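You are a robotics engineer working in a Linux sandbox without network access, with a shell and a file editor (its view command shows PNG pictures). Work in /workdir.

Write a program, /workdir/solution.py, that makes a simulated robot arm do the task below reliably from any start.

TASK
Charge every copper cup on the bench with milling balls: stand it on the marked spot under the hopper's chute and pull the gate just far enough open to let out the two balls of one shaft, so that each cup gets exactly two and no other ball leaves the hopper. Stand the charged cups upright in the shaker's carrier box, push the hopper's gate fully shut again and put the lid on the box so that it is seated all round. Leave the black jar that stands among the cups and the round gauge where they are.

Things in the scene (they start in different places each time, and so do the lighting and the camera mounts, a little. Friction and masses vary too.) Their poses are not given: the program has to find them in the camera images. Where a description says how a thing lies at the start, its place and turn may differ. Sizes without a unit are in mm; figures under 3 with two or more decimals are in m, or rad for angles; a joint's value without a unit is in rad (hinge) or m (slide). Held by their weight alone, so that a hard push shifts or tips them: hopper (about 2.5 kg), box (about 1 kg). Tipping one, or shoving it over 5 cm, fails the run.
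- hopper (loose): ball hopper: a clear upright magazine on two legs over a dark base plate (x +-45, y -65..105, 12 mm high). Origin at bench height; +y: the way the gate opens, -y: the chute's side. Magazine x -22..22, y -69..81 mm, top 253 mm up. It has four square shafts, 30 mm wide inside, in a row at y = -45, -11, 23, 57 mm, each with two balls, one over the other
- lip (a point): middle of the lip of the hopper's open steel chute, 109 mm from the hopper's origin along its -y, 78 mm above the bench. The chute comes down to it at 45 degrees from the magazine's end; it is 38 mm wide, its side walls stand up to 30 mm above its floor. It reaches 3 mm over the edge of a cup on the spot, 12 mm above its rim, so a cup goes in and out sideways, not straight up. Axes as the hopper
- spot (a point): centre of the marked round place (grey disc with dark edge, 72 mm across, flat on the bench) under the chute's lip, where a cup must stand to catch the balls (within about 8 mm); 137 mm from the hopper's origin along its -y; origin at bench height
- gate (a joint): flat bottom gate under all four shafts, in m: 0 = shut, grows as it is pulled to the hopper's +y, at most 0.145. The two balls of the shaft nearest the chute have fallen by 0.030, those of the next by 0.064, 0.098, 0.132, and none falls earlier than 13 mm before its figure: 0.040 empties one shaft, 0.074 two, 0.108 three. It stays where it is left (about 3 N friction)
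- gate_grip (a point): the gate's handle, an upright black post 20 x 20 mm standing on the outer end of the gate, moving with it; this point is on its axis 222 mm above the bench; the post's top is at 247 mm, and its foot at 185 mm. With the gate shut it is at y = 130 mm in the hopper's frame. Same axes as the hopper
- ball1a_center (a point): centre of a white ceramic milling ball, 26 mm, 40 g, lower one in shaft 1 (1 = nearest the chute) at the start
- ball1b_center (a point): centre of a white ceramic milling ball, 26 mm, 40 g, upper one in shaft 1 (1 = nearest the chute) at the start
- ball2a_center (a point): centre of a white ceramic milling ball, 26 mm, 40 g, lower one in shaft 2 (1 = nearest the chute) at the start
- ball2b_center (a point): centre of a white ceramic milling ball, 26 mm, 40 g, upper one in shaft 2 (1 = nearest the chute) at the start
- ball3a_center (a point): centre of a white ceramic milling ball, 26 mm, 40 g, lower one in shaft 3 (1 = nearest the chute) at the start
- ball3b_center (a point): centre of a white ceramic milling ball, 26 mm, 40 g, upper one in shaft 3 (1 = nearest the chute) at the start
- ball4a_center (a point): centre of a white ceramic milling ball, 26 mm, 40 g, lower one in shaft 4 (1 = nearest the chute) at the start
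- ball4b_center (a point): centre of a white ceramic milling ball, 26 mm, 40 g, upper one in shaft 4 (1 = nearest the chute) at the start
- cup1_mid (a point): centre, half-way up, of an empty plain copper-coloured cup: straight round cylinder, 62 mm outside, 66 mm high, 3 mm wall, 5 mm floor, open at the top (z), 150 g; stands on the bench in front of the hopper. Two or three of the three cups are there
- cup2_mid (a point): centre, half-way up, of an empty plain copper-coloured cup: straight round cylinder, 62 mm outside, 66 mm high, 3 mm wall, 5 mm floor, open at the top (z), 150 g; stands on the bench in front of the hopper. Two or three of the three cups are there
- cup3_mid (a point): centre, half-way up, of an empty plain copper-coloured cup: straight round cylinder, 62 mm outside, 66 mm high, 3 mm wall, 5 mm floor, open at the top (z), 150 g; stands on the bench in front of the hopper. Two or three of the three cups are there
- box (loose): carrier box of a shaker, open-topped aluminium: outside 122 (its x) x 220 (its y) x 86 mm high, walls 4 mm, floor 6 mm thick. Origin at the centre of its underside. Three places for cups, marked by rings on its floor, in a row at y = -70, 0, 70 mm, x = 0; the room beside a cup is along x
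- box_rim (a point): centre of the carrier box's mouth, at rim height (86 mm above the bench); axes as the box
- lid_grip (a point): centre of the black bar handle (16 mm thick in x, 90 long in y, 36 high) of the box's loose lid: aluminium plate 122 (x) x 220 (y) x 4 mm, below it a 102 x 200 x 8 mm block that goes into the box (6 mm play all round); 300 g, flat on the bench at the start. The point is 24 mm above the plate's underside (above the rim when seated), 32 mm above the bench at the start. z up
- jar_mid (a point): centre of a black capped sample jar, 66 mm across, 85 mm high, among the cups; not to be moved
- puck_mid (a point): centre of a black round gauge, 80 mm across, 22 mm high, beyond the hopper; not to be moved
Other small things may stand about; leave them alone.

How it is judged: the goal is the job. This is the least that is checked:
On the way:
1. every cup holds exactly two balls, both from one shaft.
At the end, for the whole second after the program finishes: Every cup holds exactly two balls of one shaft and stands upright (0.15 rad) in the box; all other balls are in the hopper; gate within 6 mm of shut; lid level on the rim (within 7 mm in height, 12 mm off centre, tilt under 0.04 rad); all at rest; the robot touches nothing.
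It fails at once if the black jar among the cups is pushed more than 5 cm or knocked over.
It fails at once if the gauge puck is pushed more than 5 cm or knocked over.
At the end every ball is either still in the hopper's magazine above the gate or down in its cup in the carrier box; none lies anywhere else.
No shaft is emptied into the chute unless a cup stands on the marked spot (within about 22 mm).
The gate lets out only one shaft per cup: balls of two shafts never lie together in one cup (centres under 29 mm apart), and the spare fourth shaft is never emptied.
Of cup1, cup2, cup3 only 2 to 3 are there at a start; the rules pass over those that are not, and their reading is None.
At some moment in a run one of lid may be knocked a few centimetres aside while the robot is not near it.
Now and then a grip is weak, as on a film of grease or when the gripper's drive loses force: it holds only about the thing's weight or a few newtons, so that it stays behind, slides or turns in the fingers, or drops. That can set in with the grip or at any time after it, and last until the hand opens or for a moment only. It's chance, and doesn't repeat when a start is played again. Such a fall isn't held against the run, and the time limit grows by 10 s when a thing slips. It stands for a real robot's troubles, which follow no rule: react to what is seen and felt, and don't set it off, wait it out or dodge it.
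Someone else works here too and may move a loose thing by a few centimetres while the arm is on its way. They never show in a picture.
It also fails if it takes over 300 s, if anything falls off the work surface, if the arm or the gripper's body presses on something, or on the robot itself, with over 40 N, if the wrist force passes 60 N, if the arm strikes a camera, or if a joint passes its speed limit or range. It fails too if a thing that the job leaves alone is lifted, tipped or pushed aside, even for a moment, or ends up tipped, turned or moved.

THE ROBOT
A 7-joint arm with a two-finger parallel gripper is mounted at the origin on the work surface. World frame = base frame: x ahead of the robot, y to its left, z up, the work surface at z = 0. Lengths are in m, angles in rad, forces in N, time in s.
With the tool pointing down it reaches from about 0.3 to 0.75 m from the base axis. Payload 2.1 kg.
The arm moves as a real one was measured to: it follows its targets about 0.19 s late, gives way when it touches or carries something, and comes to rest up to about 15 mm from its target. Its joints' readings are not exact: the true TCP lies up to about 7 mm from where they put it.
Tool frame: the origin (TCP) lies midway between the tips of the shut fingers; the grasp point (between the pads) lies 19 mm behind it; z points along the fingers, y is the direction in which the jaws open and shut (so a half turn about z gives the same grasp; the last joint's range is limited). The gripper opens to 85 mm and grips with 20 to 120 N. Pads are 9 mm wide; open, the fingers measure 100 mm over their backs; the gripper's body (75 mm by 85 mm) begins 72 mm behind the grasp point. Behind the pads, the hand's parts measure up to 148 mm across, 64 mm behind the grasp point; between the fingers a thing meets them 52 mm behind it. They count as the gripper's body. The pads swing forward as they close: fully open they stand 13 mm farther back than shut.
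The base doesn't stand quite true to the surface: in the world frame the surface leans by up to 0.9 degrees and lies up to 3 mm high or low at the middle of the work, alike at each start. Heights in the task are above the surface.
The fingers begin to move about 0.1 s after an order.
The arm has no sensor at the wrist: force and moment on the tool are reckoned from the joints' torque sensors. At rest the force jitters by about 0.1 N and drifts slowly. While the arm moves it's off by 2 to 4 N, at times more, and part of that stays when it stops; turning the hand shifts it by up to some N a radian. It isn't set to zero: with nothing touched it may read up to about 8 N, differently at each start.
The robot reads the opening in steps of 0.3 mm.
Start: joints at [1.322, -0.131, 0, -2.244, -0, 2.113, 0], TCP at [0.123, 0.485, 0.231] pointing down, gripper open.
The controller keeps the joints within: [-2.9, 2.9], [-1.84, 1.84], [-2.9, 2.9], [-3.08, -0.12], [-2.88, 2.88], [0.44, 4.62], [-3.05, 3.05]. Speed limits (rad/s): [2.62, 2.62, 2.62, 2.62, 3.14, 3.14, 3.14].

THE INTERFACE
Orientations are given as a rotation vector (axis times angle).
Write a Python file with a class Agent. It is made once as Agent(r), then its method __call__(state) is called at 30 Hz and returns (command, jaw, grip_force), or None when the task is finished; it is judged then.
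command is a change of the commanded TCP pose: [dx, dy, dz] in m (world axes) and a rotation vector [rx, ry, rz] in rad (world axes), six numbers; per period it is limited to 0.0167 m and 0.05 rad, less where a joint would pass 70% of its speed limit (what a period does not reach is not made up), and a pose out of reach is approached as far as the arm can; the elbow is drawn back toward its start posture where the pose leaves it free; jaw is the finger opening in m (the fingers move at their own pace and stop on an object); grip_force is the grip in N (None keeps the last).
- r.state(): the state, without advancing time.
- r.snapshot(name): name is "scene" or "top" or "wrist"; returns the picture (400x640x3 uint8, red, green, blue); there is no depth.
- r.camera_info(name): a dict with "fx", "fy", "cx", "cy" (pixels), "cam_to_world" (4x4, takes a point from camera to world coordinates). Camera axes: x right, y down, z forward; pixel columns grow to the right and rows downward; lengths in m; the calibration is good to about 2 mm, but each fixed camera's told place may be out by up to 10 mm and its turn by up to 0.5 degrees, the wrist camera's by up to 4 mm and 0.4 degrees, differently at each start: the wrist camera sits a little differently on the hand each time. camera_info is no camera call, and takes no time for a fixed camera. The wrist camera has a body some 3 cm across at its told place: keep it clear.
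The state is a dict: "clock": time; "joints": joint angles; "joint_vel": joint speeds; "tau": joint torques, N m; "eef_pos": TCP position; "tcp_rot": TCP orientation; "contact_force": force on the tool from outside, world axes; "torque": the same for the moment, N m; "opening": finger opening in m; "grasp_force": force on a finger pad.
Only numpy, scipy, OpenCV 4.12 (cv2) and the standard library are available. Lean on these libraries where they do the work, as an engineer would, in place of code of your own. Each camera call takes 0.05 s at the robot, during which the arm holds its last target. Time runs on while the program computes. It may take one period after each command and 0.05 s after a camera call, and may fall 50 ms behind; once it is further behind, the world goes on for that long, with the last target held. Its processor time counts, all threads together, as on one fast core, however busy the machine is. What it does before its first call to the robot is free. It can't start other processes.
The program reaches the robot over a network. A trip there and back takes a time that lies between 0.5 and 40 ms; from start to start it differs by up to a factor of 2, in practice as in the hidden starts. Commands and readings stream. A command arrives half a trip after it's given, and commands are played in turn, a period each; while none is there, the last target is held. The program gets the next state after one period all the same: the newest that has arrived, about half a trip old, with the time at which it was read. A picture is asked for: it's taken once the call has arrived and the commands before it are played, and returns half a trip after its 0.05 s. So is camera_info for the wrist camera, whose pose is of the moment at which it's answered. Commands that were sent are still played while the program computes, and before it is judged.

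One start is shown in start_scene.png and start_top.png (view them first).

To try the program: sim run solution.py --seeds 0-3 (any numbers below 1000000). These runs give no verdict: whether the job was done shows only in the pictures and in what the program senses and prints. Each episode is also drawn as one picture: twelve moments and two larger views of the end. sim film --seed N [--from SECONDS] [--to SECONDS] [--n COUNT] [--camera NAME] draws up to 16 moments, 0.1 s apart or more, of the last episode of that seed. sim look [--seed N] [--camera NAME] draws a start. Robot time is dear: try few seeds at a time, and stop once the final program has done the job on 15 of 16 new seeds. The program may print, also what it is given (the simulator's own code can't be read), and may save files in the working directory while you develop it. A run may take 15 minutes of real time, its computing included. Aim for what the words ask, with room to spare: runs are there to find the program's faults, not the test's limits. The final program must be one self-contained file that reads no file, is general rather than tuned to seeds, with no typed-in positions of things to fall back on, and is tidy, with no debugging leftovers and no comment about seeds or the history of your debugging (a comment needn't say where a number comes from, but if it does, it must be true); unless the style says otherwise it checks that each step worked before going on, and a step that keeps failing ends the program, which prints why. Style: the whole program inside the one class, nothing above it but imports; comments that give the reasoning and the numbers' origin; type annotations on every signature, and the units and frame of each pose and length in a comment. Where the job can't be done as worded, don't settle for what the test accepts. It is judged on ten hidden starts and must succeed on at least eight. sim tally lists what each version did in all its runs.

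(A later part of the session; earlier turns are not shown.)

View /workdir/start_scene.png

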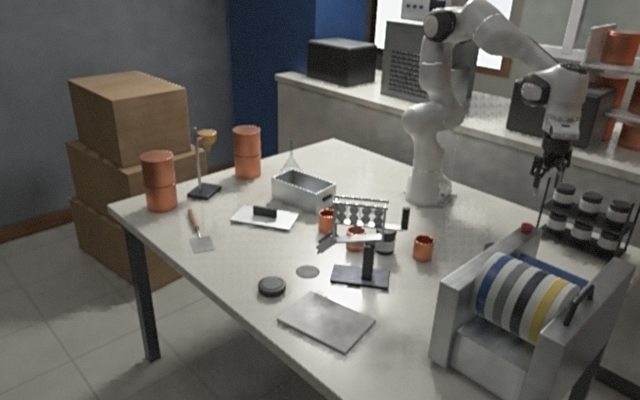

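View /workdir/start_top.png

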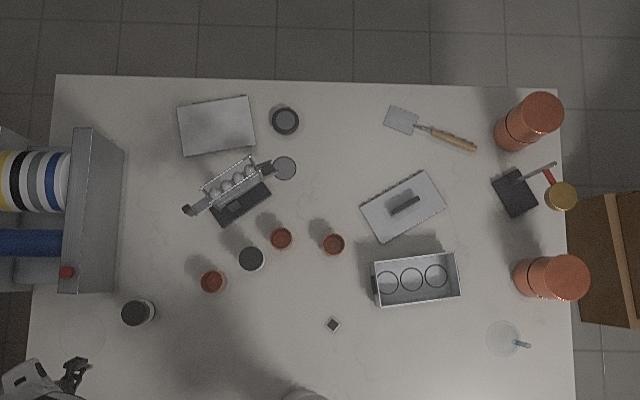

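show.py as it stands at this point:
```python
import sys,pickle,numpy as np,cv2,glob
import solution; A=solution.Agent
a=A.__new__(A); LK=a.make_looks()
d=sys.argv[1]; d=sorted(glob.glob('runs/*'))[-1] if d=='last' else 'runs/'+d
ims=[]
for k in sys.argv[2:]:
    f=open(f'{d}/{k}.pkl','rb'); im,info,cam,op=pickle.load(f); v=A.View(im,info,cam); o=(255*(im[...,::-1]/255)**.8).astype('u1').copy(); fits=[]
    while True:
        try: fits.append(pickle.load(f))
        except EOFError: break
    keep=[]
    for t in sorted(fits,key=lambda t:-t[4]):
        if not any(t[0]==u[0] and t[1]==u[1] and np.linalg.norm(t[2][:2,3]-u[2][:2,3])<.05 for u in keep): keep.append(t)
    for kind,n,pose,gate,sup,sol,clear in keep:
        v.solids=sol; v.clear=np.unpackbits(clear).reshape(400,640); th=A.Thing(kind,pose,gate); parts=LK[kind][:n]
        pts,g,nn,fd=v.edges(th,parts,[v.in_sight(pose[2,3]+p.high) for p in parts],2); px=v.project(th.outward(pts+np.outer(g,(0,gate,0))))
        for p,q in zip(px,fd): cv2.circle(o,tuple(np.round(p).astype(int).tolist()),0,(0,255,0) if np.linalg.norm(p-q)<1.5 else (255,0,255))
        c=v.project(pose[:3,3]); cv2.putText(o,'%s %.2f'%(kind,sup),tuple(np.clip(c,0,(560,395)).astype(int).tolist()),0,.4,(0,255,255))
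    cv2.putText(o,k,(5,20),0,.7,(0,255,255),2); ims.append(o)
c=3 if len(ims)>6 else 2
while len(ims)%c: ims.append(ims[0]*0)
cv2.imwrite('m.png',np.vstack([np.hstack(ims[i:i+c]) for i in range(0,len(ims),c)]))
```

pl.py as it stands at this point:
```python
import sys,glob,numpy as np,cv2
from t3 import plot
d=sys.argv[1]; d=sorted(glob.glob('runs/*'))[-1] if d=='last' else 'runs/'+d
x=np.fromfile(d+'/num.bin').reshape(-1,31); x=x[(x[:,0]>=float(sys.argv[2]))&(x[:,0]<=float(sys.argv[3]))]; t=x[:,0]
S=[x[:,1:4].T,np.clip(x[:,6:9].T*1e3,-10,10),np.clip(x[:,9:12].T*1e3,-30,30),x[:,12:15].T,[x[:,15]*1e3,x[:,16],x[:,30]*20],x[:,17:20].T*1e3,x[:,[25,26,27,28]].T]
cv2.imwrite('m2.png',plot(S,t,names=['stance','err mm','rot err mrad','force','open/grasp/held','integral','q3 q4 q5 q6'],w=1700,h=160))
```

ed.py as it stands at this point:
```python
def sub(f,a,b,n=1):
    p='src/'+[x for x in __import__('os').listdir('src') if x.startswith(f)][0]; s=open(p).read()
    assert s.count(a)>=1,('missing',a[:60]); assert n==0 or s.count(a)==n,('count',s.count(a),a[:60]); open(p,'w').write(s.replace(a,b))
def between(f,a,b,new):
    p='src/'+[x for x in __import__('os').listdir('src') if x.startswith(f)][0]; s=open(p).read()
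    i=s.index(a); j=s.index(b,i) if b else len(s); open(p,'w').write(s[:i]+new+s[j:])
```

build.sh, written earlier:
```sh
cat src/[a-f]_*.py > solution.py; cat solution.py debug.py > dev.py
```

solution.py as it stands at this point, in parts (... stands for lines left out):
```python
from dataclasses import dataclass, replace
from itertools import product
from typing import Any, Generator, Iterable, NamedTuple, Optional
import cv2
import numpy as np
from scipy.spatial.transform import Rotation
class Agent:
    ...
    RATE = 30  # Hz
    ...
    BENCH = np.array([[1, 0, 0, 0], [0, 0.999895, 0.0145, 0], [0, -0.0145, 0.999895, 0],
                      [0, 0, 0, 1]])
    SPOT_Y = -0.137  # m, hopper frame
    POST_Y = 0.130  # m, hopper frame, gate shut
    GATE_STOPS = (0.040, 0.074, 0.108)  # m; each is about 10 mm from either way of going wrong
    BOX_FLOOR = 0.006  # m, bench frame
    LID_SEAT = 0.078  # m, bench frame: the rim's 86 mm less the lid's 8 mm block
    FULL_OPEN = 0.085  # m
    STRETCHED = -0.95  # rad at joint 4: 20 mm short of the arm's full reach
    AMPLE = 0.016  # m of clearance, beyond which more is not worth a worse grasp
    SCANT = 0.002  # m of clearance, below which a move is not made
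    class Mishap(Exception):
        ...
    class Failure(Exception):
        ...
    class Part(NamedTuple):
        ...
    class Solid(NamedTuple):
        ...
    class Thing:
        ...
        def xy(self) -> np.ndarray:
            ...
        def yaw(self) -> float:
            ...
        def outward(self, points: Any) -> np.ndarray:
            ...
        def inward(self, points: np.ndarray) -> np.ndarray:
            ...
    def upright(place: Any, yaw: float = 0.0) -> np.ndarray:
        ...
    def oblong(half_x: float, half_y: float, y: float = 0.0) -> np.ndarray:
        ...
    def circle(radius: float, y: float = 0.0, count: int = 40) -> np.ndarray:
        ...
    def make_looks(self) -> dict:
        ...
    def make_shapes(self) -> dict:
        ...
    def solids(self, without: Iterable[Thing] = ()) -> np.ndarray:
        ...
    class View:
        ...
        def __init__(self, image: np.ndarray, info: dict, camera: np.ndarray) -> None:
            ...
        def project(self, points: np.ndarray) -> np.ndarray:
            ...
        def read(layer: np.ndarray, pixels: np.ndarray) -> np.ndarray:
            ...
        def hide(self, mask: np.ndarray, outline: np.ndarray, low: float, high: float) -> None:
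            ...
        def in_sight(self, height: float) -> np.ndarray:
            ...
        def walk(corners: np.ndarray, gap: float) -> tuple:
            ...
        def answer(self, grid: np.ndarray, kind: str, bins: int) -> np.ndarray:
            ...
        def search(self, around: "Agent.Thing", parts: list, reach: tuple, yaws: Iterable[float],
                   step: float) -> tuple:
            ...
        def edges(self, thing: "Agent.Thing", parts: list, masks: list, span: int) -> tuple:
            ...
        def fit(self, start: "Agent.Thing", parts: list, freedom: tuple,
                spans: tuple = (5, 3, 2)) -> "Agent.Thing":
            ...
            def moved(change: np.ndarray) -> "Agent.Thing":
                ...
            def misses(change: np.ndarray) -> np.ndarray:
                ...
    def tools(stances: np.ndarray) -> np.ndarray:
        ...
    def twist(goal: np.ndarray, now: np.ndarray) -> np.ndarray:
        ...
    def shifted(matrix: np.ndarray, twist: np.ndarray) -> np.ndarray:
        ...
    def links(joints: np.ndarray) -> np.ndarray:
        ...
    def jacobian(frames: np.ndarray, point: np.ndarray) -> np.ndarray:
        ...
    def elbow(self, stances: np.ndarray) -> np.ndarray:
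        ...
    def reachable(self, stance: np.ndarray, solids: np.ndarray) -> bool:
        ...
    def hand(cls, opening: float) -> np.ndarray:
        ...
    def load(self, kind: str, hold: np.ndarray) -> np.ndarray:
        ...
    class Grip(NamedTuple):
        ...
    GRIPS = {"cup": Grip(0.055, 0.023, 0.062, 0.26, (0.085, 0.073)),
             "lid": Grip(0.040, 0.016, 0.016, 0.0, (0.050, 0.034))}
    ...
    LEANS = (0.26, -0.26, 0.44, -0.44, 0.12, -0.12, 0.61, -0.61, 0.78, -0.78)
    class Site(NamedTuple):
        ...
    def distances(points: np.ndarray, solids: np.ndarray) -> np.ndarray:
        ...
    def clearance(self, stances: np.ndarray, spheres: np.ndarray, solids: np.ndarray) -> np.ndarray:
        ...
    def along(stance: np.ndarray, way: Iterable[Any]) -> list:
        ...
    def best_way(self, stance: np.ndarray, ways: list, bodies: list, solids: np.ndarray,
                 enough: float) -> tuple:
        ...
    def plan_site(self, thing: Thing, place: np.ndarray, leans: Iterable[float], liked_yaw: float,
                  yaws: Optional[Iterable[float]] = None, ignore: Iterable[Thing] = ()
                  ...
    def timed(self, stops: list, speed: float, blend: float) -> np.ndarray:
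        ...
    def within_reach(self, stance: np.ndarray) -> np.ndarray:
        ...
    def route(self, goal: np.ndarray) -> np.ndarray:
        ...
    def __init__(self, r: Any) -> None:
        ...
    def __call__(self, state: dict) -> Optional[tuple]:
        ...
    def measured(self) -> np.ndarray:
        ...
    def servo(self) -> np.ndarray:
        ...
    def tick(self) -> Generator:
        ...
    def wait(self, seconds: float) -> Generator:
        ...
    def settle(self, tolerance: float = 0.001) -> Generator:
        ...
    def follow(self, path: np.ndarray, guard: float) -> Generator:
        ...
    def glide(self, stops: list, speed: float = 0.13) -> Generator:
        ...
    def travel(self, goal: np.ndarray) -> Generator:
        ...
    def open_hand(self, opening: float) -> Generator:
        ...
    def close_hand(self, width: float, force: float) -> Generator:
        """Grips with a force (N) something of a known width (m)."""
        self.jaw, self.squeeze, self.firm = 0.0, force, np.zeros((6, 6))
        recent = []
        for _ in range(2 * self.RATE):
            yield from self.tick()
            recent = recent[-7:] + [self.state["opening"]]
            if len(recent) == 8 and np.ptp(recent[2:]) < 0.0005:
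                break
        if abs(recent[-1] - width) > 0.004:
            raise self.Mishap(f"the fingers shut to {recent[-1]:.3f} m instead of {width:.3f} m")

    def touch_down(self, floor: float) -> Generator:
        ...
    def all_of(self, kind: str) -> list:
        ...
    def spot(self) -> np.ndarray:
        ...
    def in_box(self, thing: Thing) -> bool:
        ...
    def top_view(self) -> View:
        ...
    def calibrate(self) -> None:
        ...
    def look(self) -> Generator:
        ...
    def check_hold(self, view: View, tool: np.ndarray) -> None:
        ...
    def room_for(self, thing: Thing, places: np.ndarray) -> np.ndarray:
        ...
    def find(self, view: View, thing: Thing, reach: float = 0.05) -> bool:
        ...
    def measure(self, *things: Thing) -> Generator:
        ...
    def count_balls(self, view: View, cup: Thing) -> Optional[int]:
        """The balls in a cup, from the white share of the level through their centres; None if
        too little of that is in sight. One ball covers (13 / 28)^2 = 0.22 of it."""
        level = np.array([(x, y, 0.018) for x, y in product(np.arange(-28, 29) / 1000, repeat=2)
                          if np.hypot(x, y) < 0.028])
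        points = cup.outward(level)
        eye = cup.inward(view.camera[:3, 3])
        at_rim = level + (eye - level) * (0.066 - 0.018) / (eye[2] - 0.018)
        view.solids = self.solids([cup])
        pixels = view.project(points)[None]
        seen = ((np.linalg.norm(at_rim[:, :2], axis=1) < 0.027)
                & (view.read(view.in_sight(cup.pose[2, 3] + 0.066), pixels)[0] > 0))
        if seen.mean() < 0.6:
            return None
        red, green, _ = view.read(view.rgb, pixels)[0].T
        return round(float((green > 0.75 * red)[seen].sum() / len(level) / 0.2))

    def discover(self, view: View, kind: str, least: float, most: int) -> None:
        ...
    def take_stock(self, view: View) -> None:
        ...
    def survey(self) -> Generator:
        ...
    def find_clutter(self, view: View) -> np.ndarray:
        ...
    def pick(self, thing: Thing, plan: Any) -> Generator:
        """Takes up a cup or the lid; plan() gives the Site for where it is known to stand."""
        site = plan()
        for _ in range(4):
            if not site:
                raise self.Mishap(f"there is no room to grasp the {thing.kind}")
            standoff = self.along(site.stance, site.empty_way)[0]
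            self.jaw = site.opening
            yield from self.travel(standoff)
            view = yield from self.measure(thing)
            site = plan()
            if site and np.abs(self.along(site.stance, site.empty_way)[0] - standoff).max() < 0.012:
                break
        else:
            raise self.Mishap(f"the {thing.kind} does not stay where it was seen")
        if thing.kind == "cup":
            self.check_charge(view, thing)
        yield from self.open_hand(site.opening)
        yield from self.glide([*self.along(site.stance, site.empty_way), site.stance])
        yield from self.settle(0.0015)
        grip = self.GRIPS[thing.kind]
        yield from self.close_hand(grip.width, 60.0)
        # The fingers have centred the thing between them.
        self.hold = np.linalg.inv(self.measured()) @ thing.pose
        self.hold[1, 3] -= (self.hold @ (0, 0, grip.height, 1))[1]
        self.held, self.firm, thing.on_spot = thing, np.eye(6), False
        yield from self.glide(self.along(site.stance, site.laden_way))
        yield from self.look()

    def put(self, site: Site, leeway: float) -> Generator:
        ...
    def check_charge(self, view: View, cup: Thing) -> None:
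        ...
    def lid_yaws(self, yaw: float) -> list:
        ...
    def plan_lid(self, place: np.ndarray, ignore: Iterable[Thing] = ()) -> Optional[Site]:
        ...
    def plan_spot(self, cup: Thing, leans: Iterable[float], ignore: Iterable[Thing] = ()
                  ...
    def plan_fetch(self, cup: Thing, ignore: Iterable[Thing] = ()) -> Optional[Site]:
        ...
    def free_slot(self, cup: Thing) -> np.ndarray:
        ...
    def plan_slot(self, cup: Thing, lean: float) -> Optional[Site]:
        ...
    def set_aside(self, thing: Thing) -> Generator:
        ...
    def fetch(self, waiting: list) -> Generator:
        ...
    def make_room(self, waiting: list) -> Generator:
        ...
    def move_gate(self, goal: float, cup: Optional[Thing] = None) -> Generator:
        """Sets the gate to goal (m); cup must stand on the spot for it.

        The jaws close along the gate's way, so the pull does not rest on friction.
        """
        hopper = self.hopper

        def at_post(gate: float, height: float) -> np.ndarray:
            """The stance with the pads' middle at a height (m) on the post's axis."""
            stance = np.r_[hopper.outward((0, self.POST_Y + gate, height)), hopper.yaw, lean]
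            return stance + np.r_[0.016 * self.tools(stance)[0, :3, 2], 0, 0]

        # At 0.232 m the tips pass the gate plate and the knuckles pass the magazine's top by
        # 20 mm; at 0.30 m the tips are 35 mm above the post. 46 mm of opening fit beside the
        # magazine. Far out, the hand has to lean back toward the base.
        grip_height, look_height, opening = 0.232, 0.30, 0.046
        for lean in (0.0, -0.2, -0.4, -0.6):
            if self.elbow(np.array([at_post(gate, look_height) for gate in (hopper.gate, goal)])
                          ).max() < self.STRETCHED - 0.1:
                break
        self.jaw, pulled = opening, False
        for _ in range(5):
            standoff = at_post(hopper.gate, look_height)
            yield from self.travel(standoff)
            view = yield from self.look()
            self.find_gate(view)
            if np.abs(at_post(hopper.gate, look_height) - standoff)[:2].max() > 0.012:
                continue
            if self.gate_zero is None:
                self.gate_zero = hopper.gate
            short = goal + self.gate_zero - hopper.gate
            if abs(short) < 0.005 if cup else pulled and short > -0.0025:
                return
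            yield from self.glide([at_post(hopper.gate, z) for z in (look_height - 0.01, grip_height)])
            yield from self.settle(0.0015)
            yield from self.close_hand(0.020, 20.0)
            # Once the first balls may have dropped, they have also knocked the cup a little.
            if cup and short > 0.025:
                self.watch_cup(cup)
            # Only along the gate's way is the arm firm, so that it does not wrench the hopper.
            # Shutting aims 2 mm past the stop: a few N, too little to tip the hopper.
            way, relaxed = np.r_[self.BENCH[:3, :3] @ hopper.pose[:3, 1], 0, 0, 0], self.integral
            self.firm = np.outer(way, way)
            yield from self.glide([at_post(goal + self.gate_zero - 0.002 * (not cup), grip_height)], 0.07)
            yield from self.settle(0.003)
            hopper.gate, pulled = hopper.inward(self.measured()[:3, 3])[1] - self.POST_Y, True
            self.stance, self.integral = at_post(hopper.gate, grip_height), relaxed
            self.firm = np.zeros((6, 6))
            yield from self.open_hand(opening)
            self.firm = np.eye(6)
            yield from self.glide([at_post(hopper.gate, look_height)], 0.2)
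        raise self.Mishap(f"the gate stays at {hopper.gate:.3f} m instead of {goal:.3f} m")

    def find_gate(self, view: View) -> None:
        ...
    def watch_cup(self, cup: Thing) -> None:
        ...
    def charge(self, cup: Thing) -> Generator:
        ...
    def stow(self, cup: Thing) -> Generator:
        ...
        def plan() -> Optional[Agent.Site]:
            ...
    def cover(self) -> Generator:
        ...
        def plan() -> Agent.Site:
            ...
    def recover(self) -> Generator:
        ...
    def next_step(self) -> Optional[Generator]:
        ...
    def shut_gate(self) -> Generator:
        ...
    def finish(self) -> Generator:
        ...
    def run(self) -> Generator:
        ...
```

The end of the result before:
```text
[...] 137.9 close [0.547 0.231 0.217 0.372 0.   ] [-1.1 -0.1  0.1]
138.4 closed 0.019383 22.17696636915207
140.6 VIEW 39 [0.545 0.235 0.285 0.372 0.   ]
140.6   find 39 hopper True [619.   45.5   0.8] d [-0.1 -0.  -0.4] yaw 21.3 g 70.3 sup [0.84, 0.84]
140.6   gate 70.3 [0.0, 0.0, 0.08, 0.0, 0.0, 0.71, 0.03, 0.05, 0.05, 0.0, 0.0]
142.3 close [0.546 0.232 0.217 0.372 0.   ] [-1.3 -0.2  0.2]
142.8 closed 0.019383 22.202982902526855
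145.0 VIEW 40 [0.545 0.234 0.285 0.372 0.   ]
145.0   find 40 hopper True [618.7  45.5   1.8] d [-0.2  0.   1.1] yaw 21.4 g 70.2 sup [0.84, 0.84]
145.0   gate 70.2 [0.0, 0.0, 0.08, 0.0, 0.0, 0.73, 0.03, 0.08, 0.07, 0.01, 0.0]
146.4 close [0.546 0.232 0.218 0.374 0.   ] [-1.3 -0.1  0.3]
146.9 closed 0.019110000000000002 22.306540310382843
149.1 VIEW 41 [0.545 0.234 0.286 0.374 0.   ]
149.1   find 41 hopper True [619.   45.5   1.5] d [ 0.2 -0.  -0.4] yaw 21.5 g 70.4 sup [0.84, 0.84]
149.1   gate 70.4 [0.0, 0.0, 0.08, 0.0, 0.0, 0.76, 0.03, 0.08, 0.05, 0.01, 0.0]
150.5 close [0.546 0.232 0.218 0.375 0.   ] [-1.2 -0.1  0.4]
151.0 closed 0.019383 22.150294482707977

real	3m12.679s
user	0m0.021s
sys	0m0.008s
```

```bash
cd /workdir; python3 show.py last 13 15 16 17 22 23; python3 pl.py last 0 75
```

View /workdir/m.png

View /workdir/m2.png

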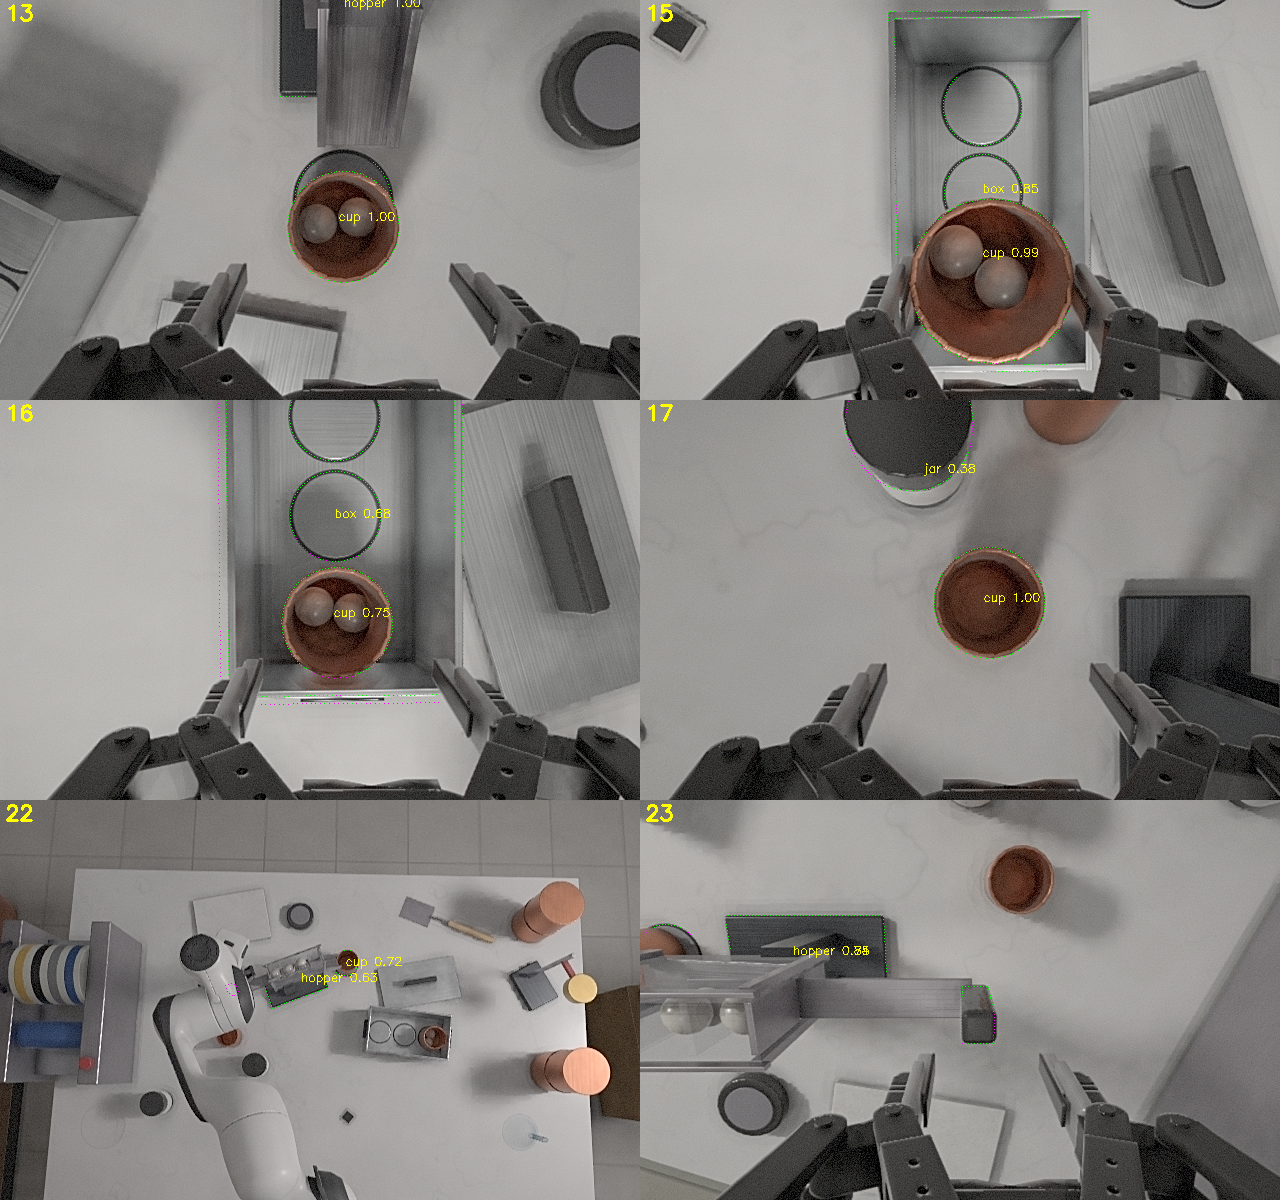

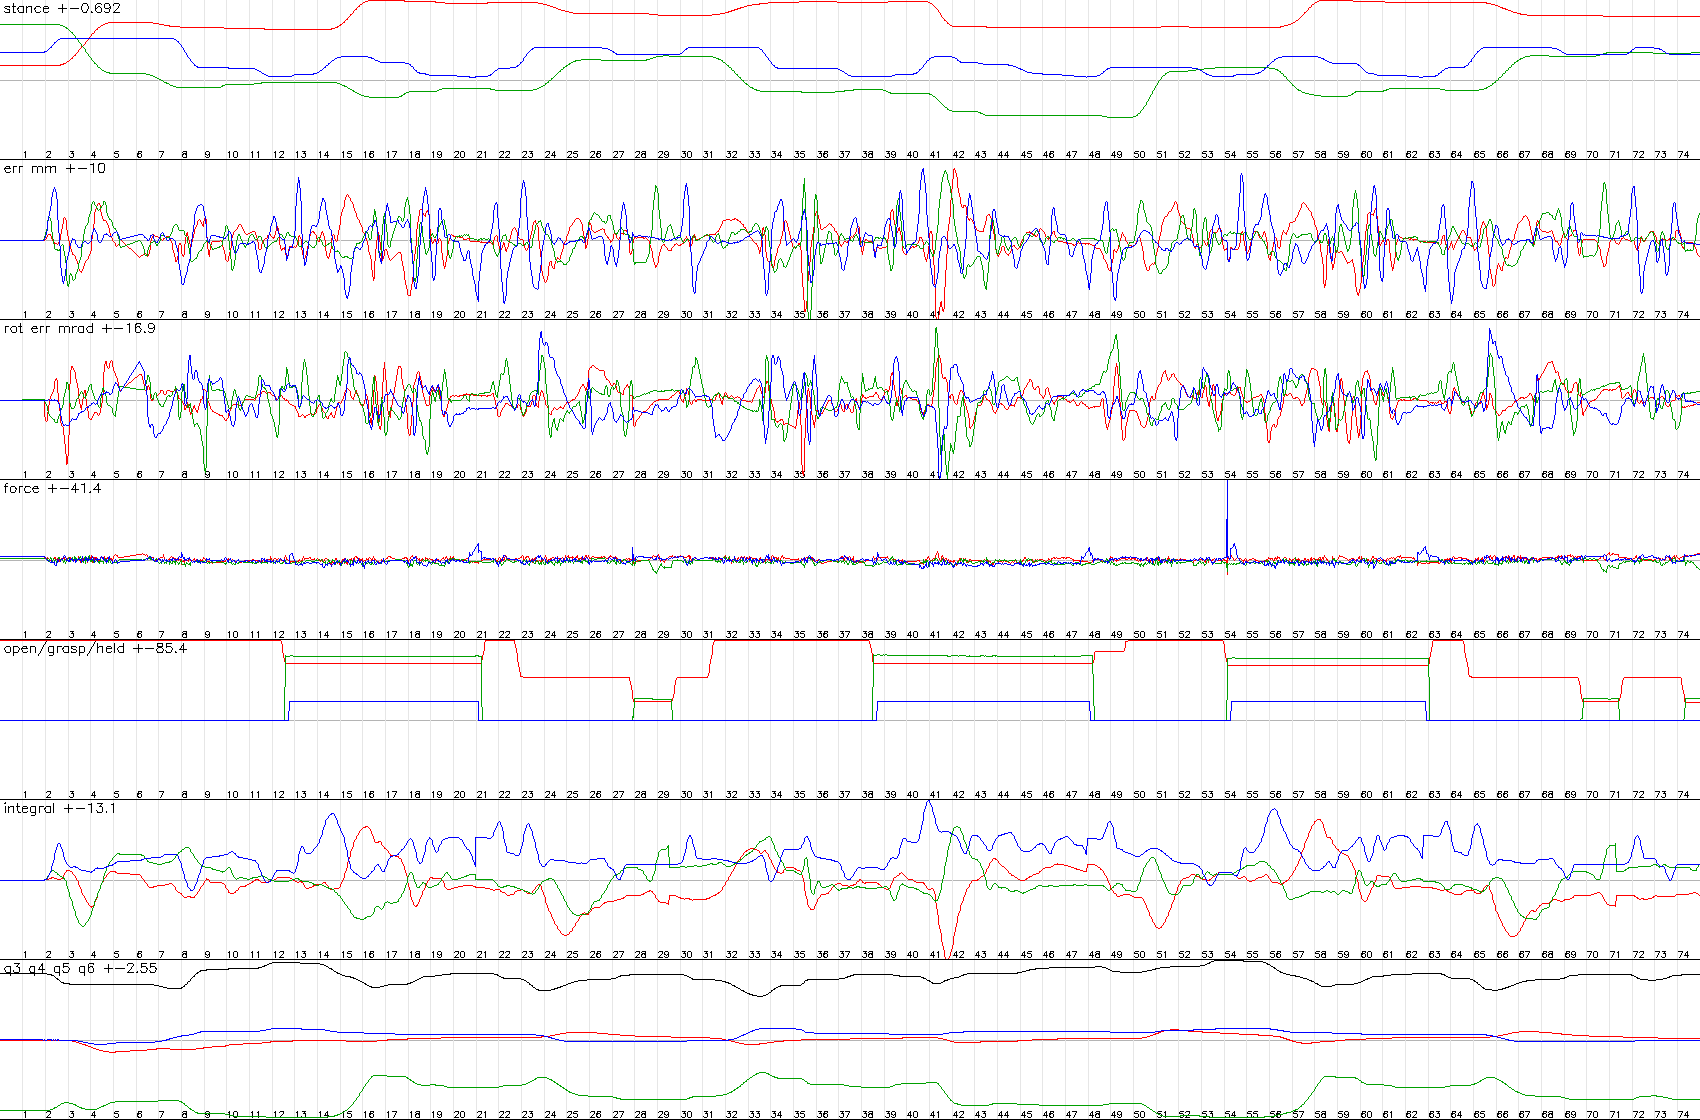

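```bash
cd /workdir; python3 - <<'E'
from ed import *
sub('f','self.jaw, pulled = opening, False','''# The fingers flex under the pull and leave the gate about 3 mm behind the TCP; what a
        # pull leaves over is added to the next. Shutting aims 2 mm past the stop as well.
        self.jaw, pulled, extra = opening, False, 0.003 if cup else -0.005''')
sub('f','''            if abs(short) < 0.005 if cup else pulled and short > -0.0025:
                return
''','''            if abs(short) < 0.006 if cup else pulled and short > -0.003:
                return
            if pulled:
                extra = np.clip(extra + short, -0.008, 0.006)
''')
sub('f',"            # Shutting aims 2 mm past the stop: a few N, too little to tip the hopper.\n","")
sub('f','goal + self.gate_zero - 0.002 * (not cup), grip_height','goal + self.gate_zero + extra, grip_height')
sub('f','grip.width, 60.0','grip.width, 45.0'); sub('d','- width) > 0.004','- width) > 0.005')
sub('e','green > 0.75 * red','green > 0.66 * red')
E
sh build.sh
cat > bc.py <<'E'
import sys,pickle,numpy as np,cv2,glob,re
import solution; A=solution.Agent
np.set_printoptions(precision=2,suppress=True,linewidth=200)
out=[]
for d in sys.argv[1:]:
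  k=None
  for l in open(d+'/log.txt'):
    m=re.search(r'find (\d+) cup True',l)
    if m and (k is None or k[0]!=m[1]): k=(m[1],np.array(re.search(r'\[(.*?)\]',l)[1].split(),float)/1e3)
    if 'balls' in l:
        im,info,cam,op=pickle.load(open(f'{d}/{k[0]}.pkl','rb')); v=A.View(im,info,cam)
        x,y=np.meshgrid(np.arange(-28,29)/1e3,np.arange(-28,29)/1e3); P=np.stack([x,y,x*0+.018],-1)+k[1]; c=v.read(v.rgb,v.project(P)); r=(c[...,1]/c[...,0]); m=np.hypot(x,y)<.028
        print(d,k[0],l.split()[-1],np.array([(r[m]>t).mean() for t in (.5,.55,.6,.65,.7,.75,.8)]),np.percentile(r[m],[20,50]))
        out.append(np.vstack([np.clip(c[...,::-1]*220,0,255),np.repeat(np.clip((r-.3)*400,0,255)[...,None],3,2)]))
while len(out)%16: out.append(out[0]*0)
cv2.imwrite('m.png',cv2.resize(np.vstack([np.hstack(out[i:i+16]) for i in range(0,len(out),16)]).astype('u1'),None,fx=2,fy=2))
E
python3 bc.py runs/*; sim run dev.py --seeds 0-2
```

```text
runs/225801780 5 0 [0.34 0.05 0.01 0.   0.   0.   0.  ] [0.4  0.47]
runs/225801780 20 2 [0.65 0.59 0.55 0.52 0.47 0.38 0.3 ] [0.43 0.67]
runs/226204848 5 0 [0.37 0.05 0.01 0.   0.   0.   0.  ] [0.4  0.47]
runs/226204848 13 2 [0.63 0.52 0.47 0.44 0.4  0.34 0.26] [0.45 0.56]
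runs/226204848 16 1 [0.69 0.52 0.45 0.41 0.34 0.27 0.17] [0.45 0.56]
runs/226204848 17 0 [0.48 0.12 0.   0.   0.   0.   0.  ] [0.42 0.5 ]
seed 0: ran (138.17 s, 6.11 s of it while the program computed)
  peaks (forces smoothed over 0.04 s; joint_speed as a share of its limit): {'wrist_N': 11.63, 'joint_speed': 0.53}; upsets: ['lid knocked at 52.3 s']
  printed:
    DIR /workdir/runs/226432711
    123 s: the lid slipped out of the hand; trying again
    Done: 2 cups charged and boxed, gate shut, lid seated.
seed 1: ran (14.31 s, 3.16 s of it while the program computed)
  peaks (forces smoothed over 0.04 s; joint_speed as a share of its limit): {'wrist_N': 1.69, 'joint_speed': 0.28}
  printed:
    DIR /workdir/runs/226432838
    9 s: a cup holds 1 balls instead of 0; trying again
    11 s: a cup holds 1 balls instead of 0; trying again
    12 s: a cup holds 1 balls instead of 0; trying again
    Stopped: a step failed four times, last because a cup holds 1 balls instead of 0
seed 2: ran (111.8 s, 6.26 s of it while the program computed)
  peaks (forces smoothed over 0.04 s; joint_speed as a share of its limit): {'wrist_N': 10.47, 'joint_speed': 0.47}; upsets: ['cup1 was moved 19 mm at 10.0 s', 'lid knocked at 50.4 s']
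  printed:
    DIR /workdir/runs/226432813
    54 s: the hand ran into something (13 N); trying again
    108 s: the lid has slid in the hand; trying again
    109 s: the lid has slid in the hand; trying again
    110 s: the lid has slid in the hand; trying again
    Stopped: a step failed four times, last because the lid has slid in the hand
seed 0 drawn, picture: /workdir/pics/film_9_0.png
seed 1 drawn, picture: /workdir/pics/film_9_1.png
seed 2 drawn, picture: /workdir/pics/film_9_2.png
3 run
```

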